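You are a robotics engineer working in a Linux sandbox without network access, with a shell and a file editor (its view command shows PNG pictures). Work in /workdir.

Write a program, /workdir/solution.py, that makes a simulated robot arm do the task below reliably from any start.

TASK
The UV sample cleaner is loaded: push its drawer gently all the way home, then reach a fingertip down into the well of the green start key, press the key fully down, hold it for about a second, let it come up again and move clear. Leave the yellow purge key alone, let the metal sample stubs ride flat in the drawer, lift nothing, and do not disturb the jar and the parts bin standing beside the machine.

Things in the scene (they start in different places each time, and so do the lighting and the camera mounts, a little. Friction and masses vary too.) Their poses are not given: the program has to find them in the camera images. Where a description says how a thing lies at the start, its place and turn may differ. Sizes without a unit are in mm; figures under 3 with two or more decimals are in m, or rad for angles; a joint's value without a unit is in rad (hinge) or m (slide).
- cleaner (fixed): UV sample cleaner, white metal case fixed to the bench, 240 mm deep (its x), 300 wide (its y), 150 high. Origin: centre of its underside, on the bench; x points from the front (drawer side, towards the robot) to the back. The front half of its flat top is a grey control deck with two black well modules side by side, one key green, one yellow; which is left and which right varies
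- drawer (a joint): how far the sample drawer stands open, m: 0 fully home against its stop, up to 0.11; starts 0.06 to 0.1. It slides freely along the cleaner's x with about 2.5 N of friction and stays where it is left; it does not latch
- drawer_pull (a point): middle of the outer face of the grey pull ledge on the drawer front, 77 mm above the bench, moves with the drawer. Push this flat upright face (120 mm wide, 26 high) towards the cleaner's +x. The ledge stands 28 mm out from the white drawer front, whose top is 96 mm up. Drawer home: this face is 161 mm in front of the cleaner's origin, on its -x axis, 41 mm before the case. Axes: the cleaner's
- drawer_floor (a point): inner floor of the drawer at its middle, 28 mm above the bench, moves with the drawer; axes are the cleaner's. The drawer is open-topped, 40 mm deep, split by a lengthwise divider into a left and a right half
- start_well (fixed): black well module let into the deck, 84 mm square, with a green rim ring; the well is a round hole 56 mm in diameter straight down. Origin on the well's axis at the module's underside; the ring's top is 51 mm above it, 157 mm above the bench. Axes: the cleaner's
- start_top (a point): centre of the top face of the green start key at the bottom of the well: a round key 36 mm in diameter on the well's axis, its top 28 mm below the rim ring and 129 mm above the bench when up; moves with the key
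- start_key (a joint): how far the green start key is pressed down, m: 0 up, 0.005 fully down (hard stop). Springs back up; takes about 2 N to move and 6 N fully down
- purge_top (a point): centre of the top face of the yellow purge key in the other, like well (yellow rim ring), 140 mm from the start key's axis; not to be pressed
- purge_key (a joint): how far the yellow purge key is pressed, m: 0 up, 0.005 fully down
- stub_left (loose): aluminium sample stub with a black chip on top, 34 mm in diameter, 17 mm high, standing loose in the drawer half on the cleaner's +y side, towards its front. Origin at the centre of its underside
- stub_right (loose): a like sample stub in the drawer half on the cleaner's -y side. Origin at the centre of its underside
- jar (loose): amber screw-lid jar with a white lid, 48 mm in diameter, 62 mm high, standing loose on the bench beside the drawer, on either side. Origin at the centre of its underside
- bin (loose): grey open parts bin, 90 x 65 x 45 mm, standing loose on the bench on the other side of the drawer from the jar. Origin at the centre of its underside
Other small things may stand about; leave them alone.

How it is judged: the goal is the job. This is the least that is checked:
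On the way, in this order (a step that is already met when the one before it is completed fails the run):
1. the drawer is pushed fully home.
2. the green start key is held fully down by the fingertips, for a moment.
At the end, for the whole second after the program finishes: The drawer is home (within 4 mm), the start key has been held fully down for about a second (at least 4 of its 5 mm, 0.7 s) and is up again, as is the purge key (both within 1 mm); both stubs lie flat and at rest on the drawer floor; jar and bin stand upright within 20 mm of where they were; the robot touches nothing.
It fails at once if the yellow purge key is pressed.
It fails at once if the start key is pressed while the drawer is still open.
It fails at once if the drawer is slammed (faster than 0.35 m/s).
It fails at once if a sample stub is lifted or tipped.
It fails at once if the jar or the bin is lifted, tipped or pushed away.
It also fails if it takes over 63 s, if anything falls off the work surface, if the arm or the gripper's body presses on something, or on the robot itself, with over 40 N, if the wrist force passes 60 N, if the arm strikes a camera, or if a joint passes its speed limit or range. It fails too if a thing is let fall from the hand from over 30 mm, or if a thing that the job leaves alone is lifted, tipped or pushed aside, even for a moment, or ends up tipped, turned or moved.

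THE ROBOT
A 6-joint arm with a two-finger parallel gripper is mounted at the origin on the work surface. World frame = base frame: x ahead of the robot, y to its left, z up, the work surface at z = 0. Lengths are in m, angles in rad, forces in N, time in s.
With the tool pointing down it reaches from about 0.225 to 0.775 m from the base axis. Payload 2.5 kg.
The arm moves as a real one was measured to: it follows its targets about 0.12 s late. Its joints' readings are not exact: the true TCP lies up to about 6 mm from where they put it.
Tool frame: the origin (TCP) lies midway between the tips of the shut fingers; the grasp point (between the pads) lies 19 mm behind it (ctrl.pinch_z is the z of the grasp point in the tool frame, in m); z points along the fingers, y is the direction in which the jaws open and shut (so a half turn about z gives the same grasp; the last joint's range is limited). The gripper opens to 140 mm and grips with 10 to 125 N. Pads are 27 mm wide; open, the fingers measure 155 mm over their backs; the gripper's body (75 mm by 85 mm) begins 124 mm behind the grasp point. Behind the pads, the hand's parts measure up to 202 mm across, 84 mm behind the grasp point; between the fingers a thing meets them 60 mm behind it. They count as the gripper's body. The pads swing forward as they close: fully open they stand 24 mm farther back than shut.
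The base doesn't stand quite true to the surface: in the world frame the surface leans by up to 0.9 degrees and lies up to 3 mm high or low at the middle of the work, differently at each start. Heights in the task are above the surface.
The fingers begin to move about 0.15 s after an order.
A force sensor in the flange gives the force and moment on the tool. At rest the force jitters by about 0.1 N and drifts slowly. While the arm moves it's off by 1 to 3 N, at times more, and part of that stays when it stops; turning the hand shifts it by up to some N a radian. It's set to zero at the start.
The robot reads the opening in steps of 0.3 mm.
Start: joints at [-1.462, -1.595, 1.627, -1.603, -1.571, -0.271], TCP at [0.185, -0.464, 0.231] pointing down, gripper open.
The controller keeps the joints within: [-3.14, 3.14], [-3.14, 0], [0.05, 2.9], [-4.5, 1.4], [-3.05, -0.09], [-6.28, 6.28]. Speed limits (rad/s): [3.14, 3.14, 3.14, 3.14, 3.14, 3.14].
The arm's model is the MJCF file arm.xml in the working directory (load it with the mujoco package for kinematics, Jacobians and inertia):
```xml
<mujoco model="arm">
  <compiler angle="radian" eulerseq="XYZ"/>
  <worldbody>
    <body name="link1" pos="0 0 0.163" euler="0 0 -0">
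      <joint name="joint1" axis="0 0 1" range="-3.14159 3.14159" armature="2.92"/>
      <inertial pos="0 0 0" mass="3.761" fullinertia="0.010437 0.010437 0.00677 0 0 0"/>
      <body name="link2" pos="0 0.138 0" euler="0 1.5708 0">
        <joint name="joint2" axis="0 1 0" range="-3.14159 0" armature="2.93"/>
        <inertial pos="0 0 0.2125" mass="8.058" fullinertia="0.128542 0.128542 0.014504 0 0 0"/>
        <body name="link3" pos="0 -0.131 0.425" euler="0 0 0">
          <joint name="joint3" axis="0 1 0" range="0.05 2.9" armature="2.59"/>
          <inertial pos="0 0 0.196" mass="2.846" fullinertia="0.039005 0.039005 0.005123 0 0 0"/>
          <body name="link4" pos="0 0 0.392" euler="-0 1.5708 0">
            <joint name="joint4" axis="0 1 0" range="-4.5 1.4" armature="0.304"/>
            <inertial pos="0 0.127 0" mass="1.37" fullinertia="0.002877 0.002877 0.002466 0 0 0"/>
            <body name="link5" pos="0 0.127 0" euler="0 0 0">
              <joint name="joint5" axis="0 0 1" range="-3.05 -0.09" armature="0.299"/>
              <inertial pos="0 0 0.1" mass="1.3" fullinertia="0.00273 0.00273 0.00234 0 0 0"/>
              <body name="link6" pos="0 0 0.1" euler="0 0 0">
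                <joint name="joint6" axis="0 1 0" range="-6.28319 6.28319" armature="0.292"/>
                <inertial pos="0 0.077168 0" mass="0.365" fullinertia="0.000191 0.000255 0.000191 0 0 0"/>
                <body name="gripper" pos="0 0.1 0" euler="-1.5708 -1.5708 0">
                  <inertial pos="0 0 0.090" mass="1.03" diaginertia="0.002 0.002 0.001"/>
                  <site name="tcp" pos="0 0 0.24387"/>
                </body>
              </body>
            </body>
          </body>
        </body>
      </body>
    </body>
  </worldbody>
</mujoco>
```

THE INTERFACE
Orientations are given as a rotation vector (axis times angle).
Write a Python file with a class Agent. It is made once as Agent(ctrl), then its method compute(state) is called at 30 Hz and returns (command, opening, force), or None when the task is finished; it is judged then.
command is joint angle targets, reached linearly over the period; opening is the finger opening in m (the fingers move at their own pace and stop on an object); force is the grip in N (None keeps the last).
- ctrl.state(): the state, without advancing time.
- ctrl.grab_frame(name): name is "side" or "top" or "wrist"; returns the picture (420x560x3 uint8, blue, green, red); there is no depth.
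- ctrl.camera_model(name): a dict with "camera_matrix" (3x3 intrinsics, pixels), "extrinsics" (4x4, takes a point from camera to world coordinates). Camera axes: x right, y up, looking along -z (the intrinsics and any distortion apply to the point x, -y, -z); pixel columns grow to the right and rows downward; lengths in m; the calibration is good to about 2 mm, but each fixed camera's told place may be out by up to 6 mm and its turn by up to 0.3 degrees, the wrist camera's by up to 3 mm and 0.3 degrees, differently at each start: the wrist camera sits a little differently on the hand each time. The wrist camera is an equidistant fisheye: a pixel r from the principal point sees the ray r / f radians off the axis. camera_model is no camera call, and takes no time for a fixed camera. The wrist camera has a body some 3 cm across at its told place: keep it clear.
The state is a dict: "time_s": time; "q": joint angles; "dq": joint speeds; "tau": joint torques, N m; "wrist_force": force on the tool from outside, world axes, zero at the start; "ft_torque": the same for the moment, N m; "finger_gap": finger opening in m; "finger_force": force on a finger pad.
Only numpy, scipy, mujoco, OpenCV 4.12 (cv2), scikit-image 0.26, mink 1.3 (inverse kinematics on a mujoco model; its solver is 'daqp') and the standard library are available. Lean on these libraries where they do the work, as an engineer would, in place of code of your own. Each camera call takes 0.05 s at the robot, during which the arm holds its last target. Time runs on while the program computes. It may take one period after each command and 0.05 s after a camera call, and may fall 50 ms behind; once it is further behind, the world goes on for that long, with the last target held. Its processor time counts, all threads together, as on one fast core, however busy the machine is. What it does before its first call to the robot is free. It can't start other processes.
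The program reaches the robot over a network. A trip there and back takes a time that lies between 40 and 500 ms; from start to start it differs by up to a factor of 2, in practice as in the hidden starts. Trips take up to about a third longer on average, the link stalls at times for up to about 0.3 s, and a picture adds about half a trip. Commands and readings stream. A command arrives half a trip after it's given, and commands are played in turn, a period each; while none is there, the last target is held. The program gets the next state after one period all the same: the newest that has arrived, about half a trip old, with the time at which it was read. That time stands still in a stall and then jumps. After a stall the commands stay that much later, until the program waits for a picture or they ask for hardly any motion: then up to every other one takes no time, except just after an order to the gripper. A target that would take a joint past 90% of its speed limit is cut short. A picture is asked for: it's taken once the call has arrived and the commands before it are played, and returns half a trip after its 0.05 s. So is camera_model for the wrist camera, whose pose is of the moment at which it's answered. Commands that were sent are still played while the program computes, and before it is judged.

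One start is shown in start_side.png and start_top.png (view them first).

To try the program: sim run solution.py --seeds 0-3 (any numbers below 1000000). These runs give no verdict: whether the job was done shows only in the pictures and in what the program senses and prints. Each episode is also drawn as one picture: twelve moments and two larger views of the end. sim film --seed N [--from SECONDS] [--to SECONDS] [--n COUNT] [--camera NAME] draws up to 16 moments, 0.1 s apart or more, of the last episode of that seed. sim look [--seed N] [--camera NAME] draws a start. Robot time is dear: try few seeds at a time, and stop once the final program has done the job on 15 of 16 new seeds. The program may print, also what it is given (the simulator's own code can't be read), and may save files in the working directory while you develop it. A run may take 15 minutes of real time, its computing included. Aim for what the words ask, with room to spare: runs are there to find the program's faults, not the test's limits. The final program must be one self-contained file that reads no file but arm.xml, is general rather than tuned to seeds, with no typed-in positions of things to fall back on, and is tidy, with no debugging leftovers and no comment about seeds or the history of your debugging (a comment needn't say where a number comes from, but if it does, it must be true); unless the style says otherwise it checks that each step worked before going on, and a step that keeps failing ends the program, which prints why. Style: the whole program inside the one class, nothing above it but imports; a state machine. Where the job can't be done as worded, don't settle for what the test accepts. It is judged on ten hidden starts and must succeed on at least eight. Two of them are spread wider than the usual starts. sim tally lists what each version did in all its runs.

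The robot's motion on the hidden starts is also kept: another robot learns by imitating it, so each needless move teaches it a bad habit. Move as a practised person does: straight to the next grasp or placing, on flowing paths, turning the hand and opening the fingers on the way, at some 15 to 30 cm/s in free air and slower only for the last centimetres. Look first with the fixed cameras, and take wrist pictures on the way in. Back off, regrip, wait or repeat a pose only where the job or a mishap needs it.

```bash
cd /workdir; ls -la; sim --help; nproc; python -V
```

View /workdir/start_side.png

View /workdir/start_top.png

```text
total 644
drwxr-xr-x  3 agent agent   4096 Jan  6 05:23 .
drwxr-xr-x 23 root  root    4096 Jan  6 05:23 ..
-rw-r--r--  1 agent agent   1910 Jan  1  1970 arm.xml
drwxr-xr-x  2 agent agent   4096 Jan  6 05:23 pics
-rw-r--r--  1 agent agent 349005 Jan  1  1970 start_side.png
-rw-r--r--  1 agent agent 287855 Jan  1  1970 start_top.png
usage: sim [-h] {run,look,film,tally} ...

positional arguments:
  {run,look,film,tally}

options:
  -h, --help            show this help message and exit
4
Python 3.13.15
```

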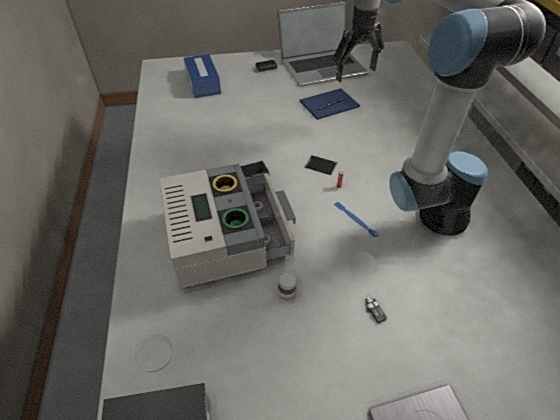

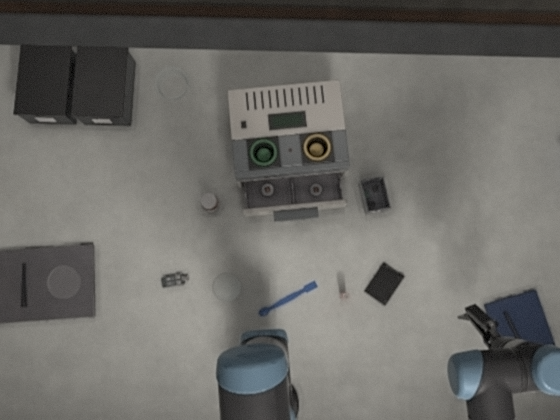

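```bash
cd /workdir; for c in run look film tally; do sim $c --help; done; ls pics; cat arm.xml | head -5
```

```text
usage: sim run [-h] [--seeds SEEDS] [--film] program

positional arguments:
  program

options:
  -h, --help     show this help message and exit
  --seeds SEEDS
  --film
usage: sim look [-h] [--seed SEED] [--camera CAMERA]

options:
  -h, --help       show this help message and exit
  --seed SEED
  --camera CAMERA
usage: sim film [-h] [--seed SEED] [--from START] [--to STOP] [--n N]
                [--camera CAMERA]

options:
  -h, --help       show this help message and exit
  --seed SEED
  --from START
  --to STOP
  --n N
  --camera CAMERA
usage: sim tally [-h] [program]

positional arguments:
  program

options:
  -h, --help  show this help message and exit
<mujoco model="arm">
  <compiler angle="radian" eulerseq="XYZ"/>
  <worldbody>
    <body name="link1" pos="0 0 0.163" euler="0 0 -0">
      <joint name="joint1" axis="0 0 1" range="-3.14159 3.14159" armature="2.92"/>
```

```bash
cd /workdir; mkdir -p dev; cat > probe.py <<'E'
import numpy as np, cv2, pickle, time, os, glob
class Agent:
    def __init__(s, ctrl):
        s.c=ctrl
    def compute(s, st):
        c=s.c; d={'st':st,'pinch':c.pinch_z}
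        for n in ('top','side','wrist'):
            d[n]=c.grab_frame(n); d[n+'_m']=c.camera_model(n); print(n,c.state()['time_s'],d[n+'_m'])
        print(st, [a for a in dir(c) if a[0]!='_'])
        pickle.dump(d,open('/workdir/dev/p_%d.pkl'%(time.time_ns()//1000),'wb'))
        return None
E
sim run probe.py --seeds 0-3; ls dev pics
```

```text
seed 0: ran (1.98 s)
  peaks (forces smoothed over 0.04 s; joint_speed as a share of its limit): {'wrist_N': 0.02, 'joint_speed': 0.0}
  printed:
    top 0.1417 {'camera_matrix': array([[540.5322703 ,   0.        , 276.61949799],
           [  0.        , 540.5322703 , 202.97770851],
           [  0.        ,   0.        ,   1.        ]]), 'extrinsics': array([[-0.00729501,  0.98248563, -0.18619551,  0.28512333],
           [-0.99994652, -0.00853216, -0.00584388, -0.02658314],
           [-0.00733018,  0.18614292,  0.98249533,  1.48987478],
           [ 0.        ,  0.        ,  0.        ,  1.        ]])}
    side 0.3667 {'camera_matrix': array([[405.68380567,   0.        , 278.92535108],
           [  0.        , 405.68380567, 210.36423734],
           [  0.        ,   0.        ,   1.        ]]), 'extrinsics': array([[-0.99054391, -0.09098766,  0.10268404,  0.66599011],
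           [ 0.13616914, -0.74340991,  0.65482797,  0.72974335],
           [ 0.01675507,  0.66261826,  0.74876987,  0.95490319],
           [ 0.        ,  0.        ,  0.        ,  1.        ]])}
    wrist 0.6417 {'camera_matrix': array([[354.7808172 ,   0.        , 279.34663932],
           [  0.        , 354.7808172 , 212.24156625],
           [  0.        ,   0.        ,   1.        ]]), 'extrinsics': array([[-9.28992975e-01,  3.58850228e-01,  9.05459323e-02,
             2.38636995e-01],
           [-3.70096104e-01, -9.00121883e-01, -2.29803112e-01,
            -5.33282276e-01],
           [-9.62524309e-04, -2.46996174e-01,  9.69015977e-01,
             4.54813417e-01],
           [ 0.00000000e+00,  0.00000000e+00,  0.00000000e+00,
             1.00000000e+00]])}
    {'time_s': 0.0, 'q': array([-1.462296, -1.5945  ,  1.6272  , -1.6035  , -1.5708  , -0.271308]), 'dq': array([ 0.00168855, -0.00093736, -0.00384183, -0.00080918, -0.00342808,
           -0.00011086]), 'tau': array([-1.40453881e-01, -2.24086282e+01, -2.37221676e+01, -2.65557937e+00,
           -2.94177672e-03,  2.37906794e-03]), 'wrist_force': array([0., 0., 0.]), 'ft_torque': array([-4.53478238e-05, -6.38058368e-04,  3.85968142e-04]), 'finger_force': 0.0, 'finger_gap': 0.13992} ['Unreachable', 'camera_model', 'grab_frame', 'pinch_z', 'state']
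seed 1: ran (1.85 s)
  peaks (forces smoothed over 0.04 s; joint_speed as a share of its limit): {'wrist_N': 0.02, 'joint_speed': 0.0}
  printed:
    top 0.125 {'camera_matrix': array([[540.5322703 ,   0.        , 276.61949799],
           [  0.        , 540.5322703 , 202.97770851],
           [  0.        ,   0.        ,   1.        ]]), 'extrinsics': array([[-1.98773631e-02,  9.83342989e-01, -1.80669466e-01,
             2.85991710e-01],
           [-9.99792820e-01, -2.03420731e-02, -7.19490629e-04,
            -2.33001233e-03],
           [-4.38269754e-03,  1.80617733e-01,  9.83543607e-01,
             1.51146157e+00],
           [ 0.00000000e+00,  0.00000000e+00,  0.00000000e+00,
             1.00000000e+00]])}
    side 0.2833 {'camera_matrix': array([[405.68380567,   0.        , 278.92535108],
           [  0.        , 405.68380567, 210.36423734],
           [  0.        ,   0.        ,   1.        ]]), 'extrinsics': array([[-0.98498806, -0.13003806,  0.11352808,  0.67722854],
           [ 0.17261023, -0.7341117 ,  0.65672348,  0.75280812],
           [-0.00205676,  0.66646089,  0.74553716,  0.95812318],
           [ 0.        ,  0.        ,  0.        ,  1.        ]])}
    wrist 0.5167 {'camera_matrix': array([[354.7808172 ,   0.        , 279.34663932],
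           [  0.        , 354.7808172 , 212.24156625],
           [  0.        ,   0.        ,   1.        ]]), 'extrinsics': array([[-9.28992965e-01,  3.58850240e-01,  9.05459955e-02,
             2.38637767e-01],
           [-3.70096130e-01, -9.00121911e-01, -2.29802960e-01,
            -5.33282065e-01],
           [-9.62412761e-04, -2.46996055e-01,  9.69016007e-01,
             4.54812200e-01],
           [ 0.00000000e+00,  0.00000000e+00,  0.00000000e+00,
             1.00000000e+00]])}
    {'time_s': 0.0, 'q': array([-1.462296, -1.5945  ,  1.6272  , -1.6035  , -1.5708  , -0.271296]), 'dq': array([-7.56106150e-04,  4.30690635e-04, -3.01760976e-03, -9.59259682e-06,
            3.31912595e-03,  2.95991597e-03]), 'tau': array([ 2.87007252e-01, -2.27467389e+01, -2.36963806e+01, -2.63996556e+00,
            2.85469668e-02,  5.52060167e-03]), 'wrist_force': array([0., 0., 0.]), 'ft_torque': array([0.00739546, 0.00493002, 0.00278669]), 'finger_force': 0.0, 'finger_gap': 0.13992} ['Unreachable', 'camera_model', 'grab_frame', 'pinch_z', 'state']
seed 2: ran (1.97 s)
  peaks (forces smoothed over 0.04 s; joint_speed as a share of its limit): {'wrist_N': 0.04, 'joint_speed': 0.0}
  printed:
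    top 0.2333 {'camera_matrix': array([[540.5322703 ,   0.        , 276.61949799],
           [  0.        , 540.5322703 , 202.97770851],
           [  0.        ,   0.        ,   1.        ]]), 'extrinsics': array([[ 0.01433233,  0.98116288, -0.19264989,  0.27466652],
           [-0.99981657,  0.0165107 ,  0.00970662, -0.00236304],
           [ 0.01270456,  0.19247543,  0.98121955,  1.51244683],
           [ 0.        ,  0.        ,  0.        ,  1.        ]])}
    side 0.4 {'camera_matrix': array([[405.68380567,   0.        , 278.92535108],
           [  0.        , 405.68380567, 210.36423734],
           [  0.        ,   0.        ,   1.        ]]), 'extrinsics': array([[-9.92627814e-01, -9.12741982e-02,  7.97436152e-02,
             6.58986620e-01],
           [ 1.21200684e-01, -7.51017836e-01,  6.49062866e-01,
             7.45689747e-01],
           [ 6.46184618e-04,  6.53942835e-01,  7.56543688e-01,
             9.89857807e-01],
           [ 0.00000000e+00,  0.00000000e+00,  0.00000000e+00,
             1.00000000e+00]])}
    wrist 0.6333 {'camera_matrix': array([[354.7808172 ,   0.        , 279.34663932],
           [  0.        , 354.7808172 , 212.24156625],
           [  0.        ,   0.        ,   1.        ]]), 'extrinsics': array([[-9.28992895e-01,  3.58850429e-01,  9.05459571e-02,
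             2.38642017e-01],
           [-3.70096304e-01, -9.00121819e-01, -2.29803040e-01,
            -5.33281850e-01],
           [-9.62527963e-04, -2.46996115e-01,  9.69015992e-01,
             4.54809356e-01],
           [ 0.00000000e+00,  0.00000000e+00,  0.00000000e+00,
             1.00000000e+00]])}
    {'time_s': 0.0, 'q': array([-1.462296, -1.5945  ,  1.6272  , -1.6035  , -1.5708  , -0.271296]), 'dq': array([-0.00119149, -0.00129585,  0.00138877,  0.00189241,  0.00166473,
           -0.00230792]), 'tau': array([-2.39744660e-01, -2.23473135e+01, -2.37257780e+01, -2.65884963e+00,
           -8.38044145e-03, -4.22776439e-03]), 'wrist_force': array([0., 0., 0.]), 'ft_torque': array([-0.00011353,  0.0010744 ,  0.0008102 ]), 'finger_force': 0.0, 'finger_gap': 0.13992} ['Unreachable', 'camera_model', 'grab_frame', 'pinch_z', 'state']
seed 3: ran (1.82 s)
  peaks (forces smoothed over 0.04 s; joint_speed as a share of its limit): {'wrist_N': 0.03, 'joint_speed': 0.0}
  printed:
    top 0.1167 {'camera_matrix': array([[540.5322703 ,   0.        , 276.61949799],
           [  0.        , 540.5322703 , 202.97770851],
           [  0.        ,   0.        ,   1.        ]]), 'extrinsics': array([[ 0.02320043,  0.98342569, -0.17982119,  0.26918394],
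           [-0.99970049,  0.02141988, -0.01183744, -0.00994177],
           [-0.0077895 ,  0.18004196,  0.98362809,  1.50829239],
           [ 0.        ,  0.        ,  0.        ,  1.        ]])}
    side 0.2583 {'camera_matrix': array([[405.68380567,   0.        , 278.92535108],
           [  0.        , 405.68380567, 210.36423734],
           [  0.        ,   0.        ,   1.        ]]), 'extrinsics': array([[-0.99082151, -0.1042261 ,  0.08607937,  0.63117355],
           [ 0.13489196, -0.72104033,  0.67963593,  0.75745174],
           [-0.0087691 ,  0.68500931,  0.72848153,  0.94919356],
           [ 0.        ,  0.        ,  0.        ,  1.        ]])}
    wrist 0.4833 {'camera_matrix': array([[354.7808172 ,   0.        , 279.34663932],
           [  0.        , 354.7808172 , 212.24156625],
           [  0.        ,   0.        ,   1.        ]]), 'extrinsics': array([[-9.28992989e-01,  3.58850191e-01,  9.05459354e-02,
             2.38638745e-01],
           [-3.70096068e-01, -9.00121940e-01, -2.29802946e-01,
            -5.33282371e-01],
           [-9.62448066e-04, -2.46996021e-01,  9.69016016e-01,
             4.54812905e-01],
           [ 0.00000000e+00,  0.00000000e+00,  0.00000000e+00,
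             1.00000000e+00]])}
    {'time_s': 0.0, 'q': array([-1.462296, -1.5945  ,  1.6272  , -1.6035  , -1.5708  , -0.271296]), 'dq': array([-1.61848841e-03,  1.94846298e-03,  4.45554795e-05,  2.11360377e-03,
           -1.18637521e-03, -1.98992447e-03]), 'tau': array([-3.84175573e-01, -2.26729903e+01, -2.37058229e+01, -2.63793612e+00,
           -2.77056718e-02, -8.58269599e-04]), 'wrist_force': array([0., 0., 0.]), 'ft_torque': array([-0.00582203,  0.00091189,  0.00443828]), 'finger_force': 0.0, 'finger_gap': 0.13992} ['Unreachable', 'camera_model', 'grab_frame', 'pinch_z', 'state']
4 run
dev:
p_1799213100463201.pkl
p_1799213100565741.pkl
p_1799213100611583.pkl
p_1799213100721736.pkl

pics:
```

```bash
cd /workdir; cat > dev/v.py <<'E'
import pickle,glob,cv2,numpy as np,mujoco
rows=[]
for f in sorted(glob.glob('dev/p_*.pkl')):
    d=pickle.load(open(f,'rb')); rows.append(np.hstack([d[n] for n in('top','side','wrist')]))
cv2.imwrite('dev/a.png',np.vstack(rows))
m=mujoco.MjModel.from_xml_path('arm.xml');D=mujoco.MjData(m);D.qpos[:]=d['st']['q'];mujoco.mj_forward(m,D)
T=np.eye(4);T[:3,:3]=D.site_xmat[0].reshape(3,3);T[:3,3]=D.site_xpos[0]
np.set_printoptions(precision=4,suppress=True)
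print(T,np.linalg.inv(T)@d['wrist_m']['extrinsics'],d['pinch'])
E
python dev/v.py; sim look --seed 5 --camera top; ls -la . pics
```

View /workdir/dev/a.png

```text
[[ 0.3707 -0.9287 -0.      0.1854]
 [-0.9287 -0.3707  0.     -0.4644]
 [-0.      0.     -1.      0.2312]
 [ 0.      0.      0.      1.    ]] [[-0.0007  0.969   0.247   0.0837]
 [ 1.      0.0004  0.0011 -0.0239]
 [ 0.001   0.247  -0.969  -0.2236]
 [ 0.      0.      0.      1.    ]] -0.0188
picture: /workdir/pics/look_1.png
.:
total 652
drwxr-xr-x  4 agent agent   4096 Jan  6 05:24 .
drwxr-xr-x 23 root  root    4096 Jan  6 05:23 ..
-rw-r--r--  1 agent agent   1910 Jan  1  1970 arm.xml
drwxr-xr-x  2 agent agent   4096 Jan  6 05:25 dev
drwxr-xr-x  2 agent agent   4096 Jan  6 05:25 pics
-rw-r--r--  1 agent agent    470 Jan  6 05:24 probe.py
-rw-r--r--  1 agent agent 349005 Jan  1  1970 start_side.png
-rw-r--r--  1 agent agent 287855 Jan  1  1970 start_top.png

pics:
total 292
drwxr-xr-x 2 agent agent   4096 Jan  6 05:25 .
drwxr-xr-x 4 agent agent   4096 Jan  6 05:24 ..
-rw-r--r-- 1 agent agent 290436 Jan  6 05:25 look_1.png
```

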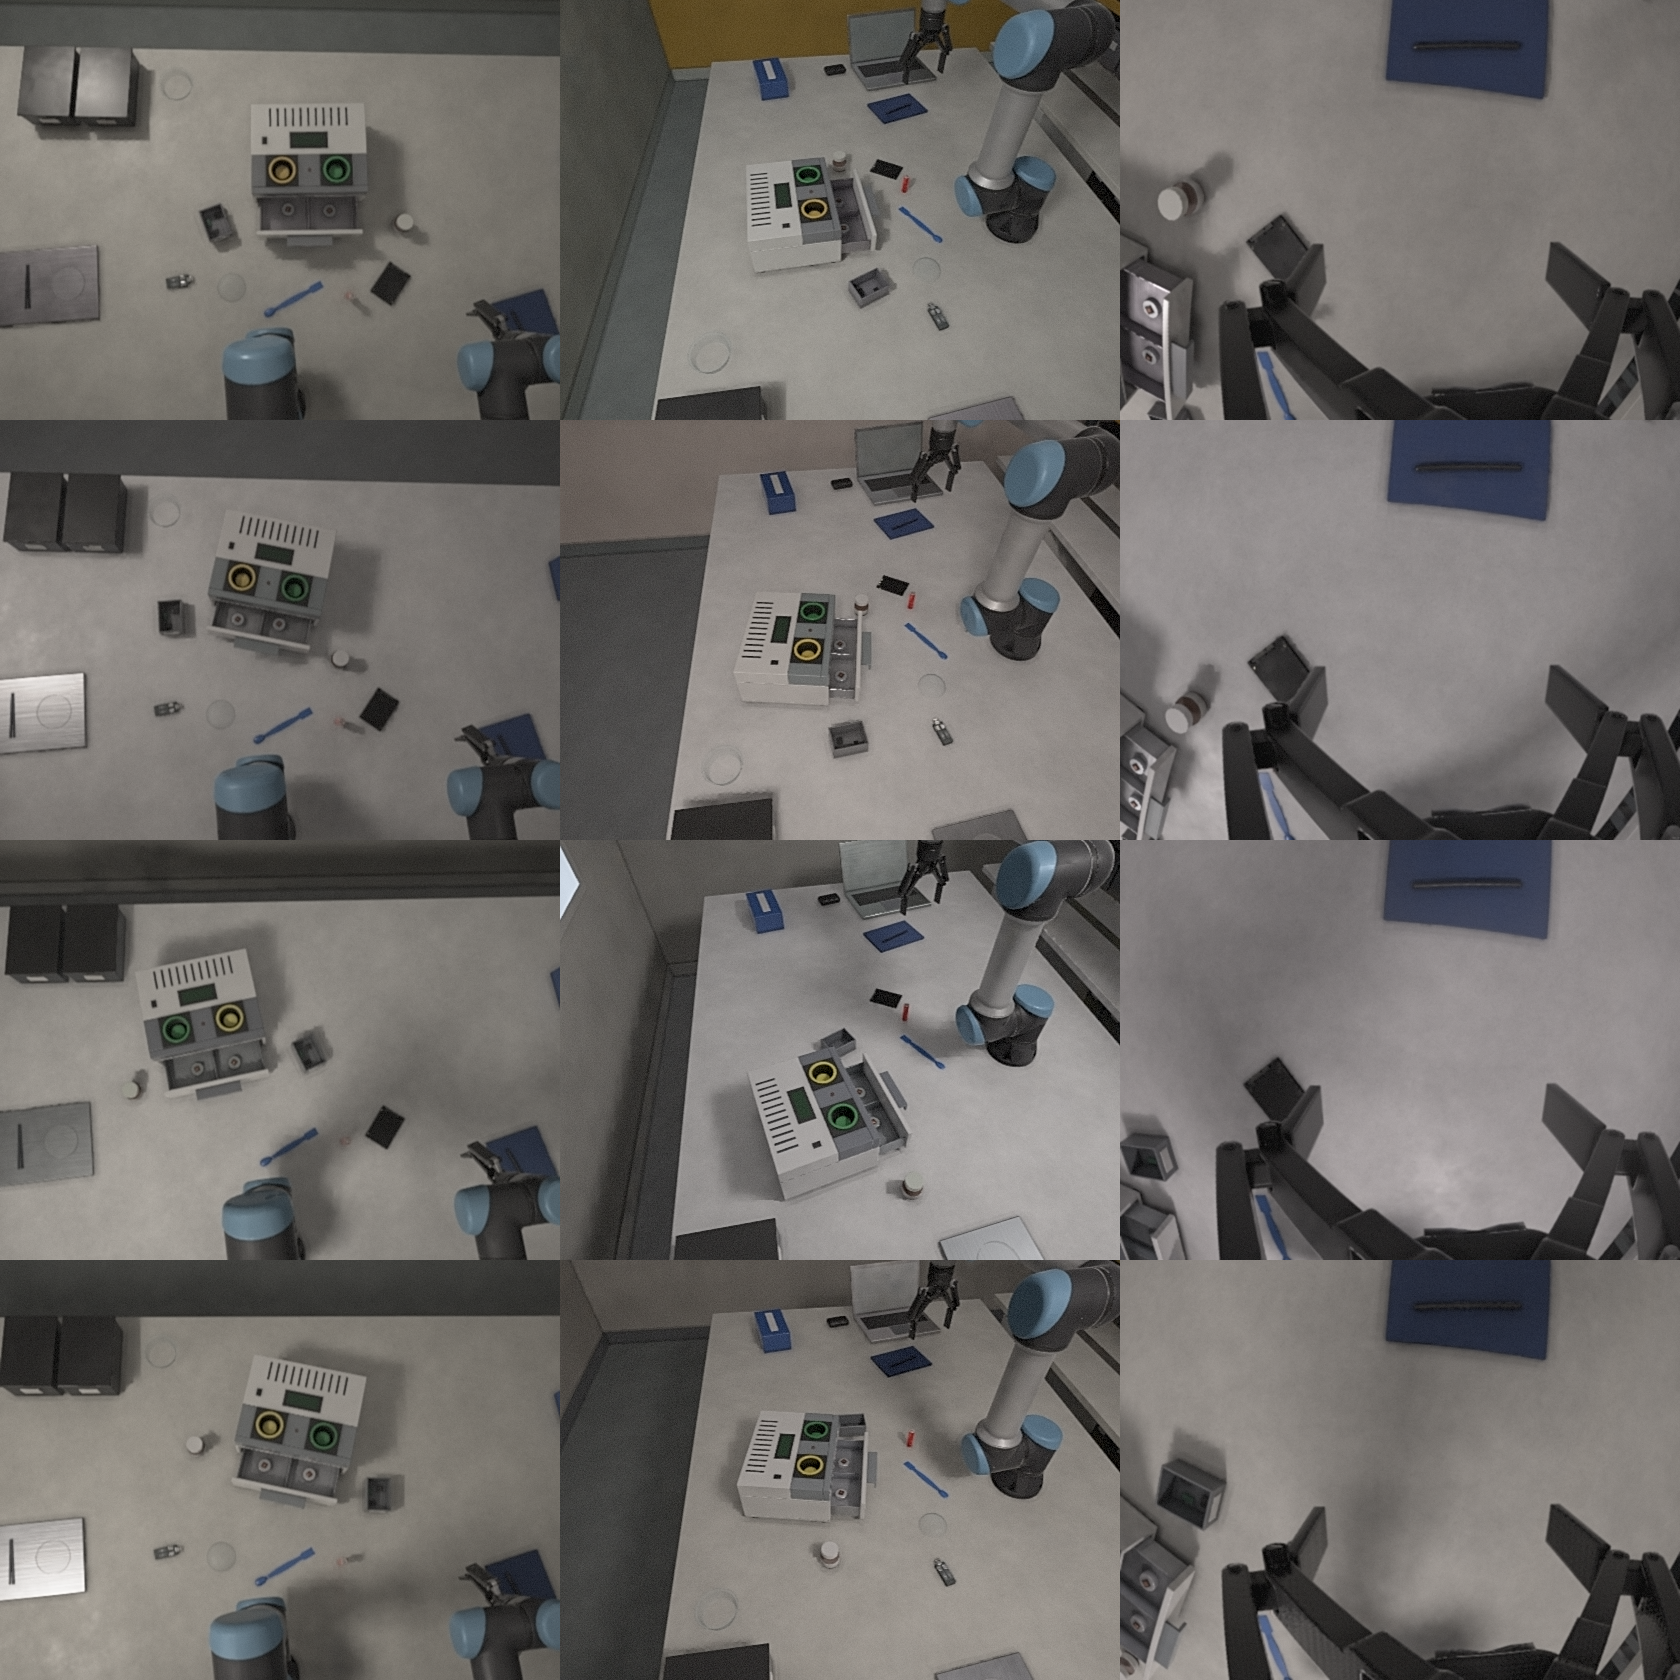

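```bash
cd /workdir; cat > dev/v2.py <<'E'
import pickle,glob,cv2,numpy as np
def proj(m,P):
    E=m['extrinsics'];K=m['camera_matrix'];p=(P-E[:3,3])@E[:3,:3]*[1,-1,-1]
    return (p[...,:2]/p[...,2:]*[K[0,0],K[1,1]]+K[:2,2]).astype(np.float32)
rows=[]
for f in sorted(glob.glob('dev/p_*.pkl')):
    d=pickle.load(open(f,'rb'));r=[]
    for n,z in(('top',.157),('side',.157),('top',.096)):
        X,Y=np.meshgrid(.8-np.arange(500)*.001,.3-np.arange(560)*.001,indexing='ij')
        r.append(cv2.remap(d[n],proj(d[n+'_m'],np.dstack([X,Y,X*0+z])),None,cv2.INTER_CUBIC))
    rows.append(np.hstack(r))
cv2.imwrite('dev/a.png',cv2.convertScaleAbs(np.vstack(rows[:3]),alpha=1.4))
E
python dev/v2.py
```

View /workdir/dev/a.png

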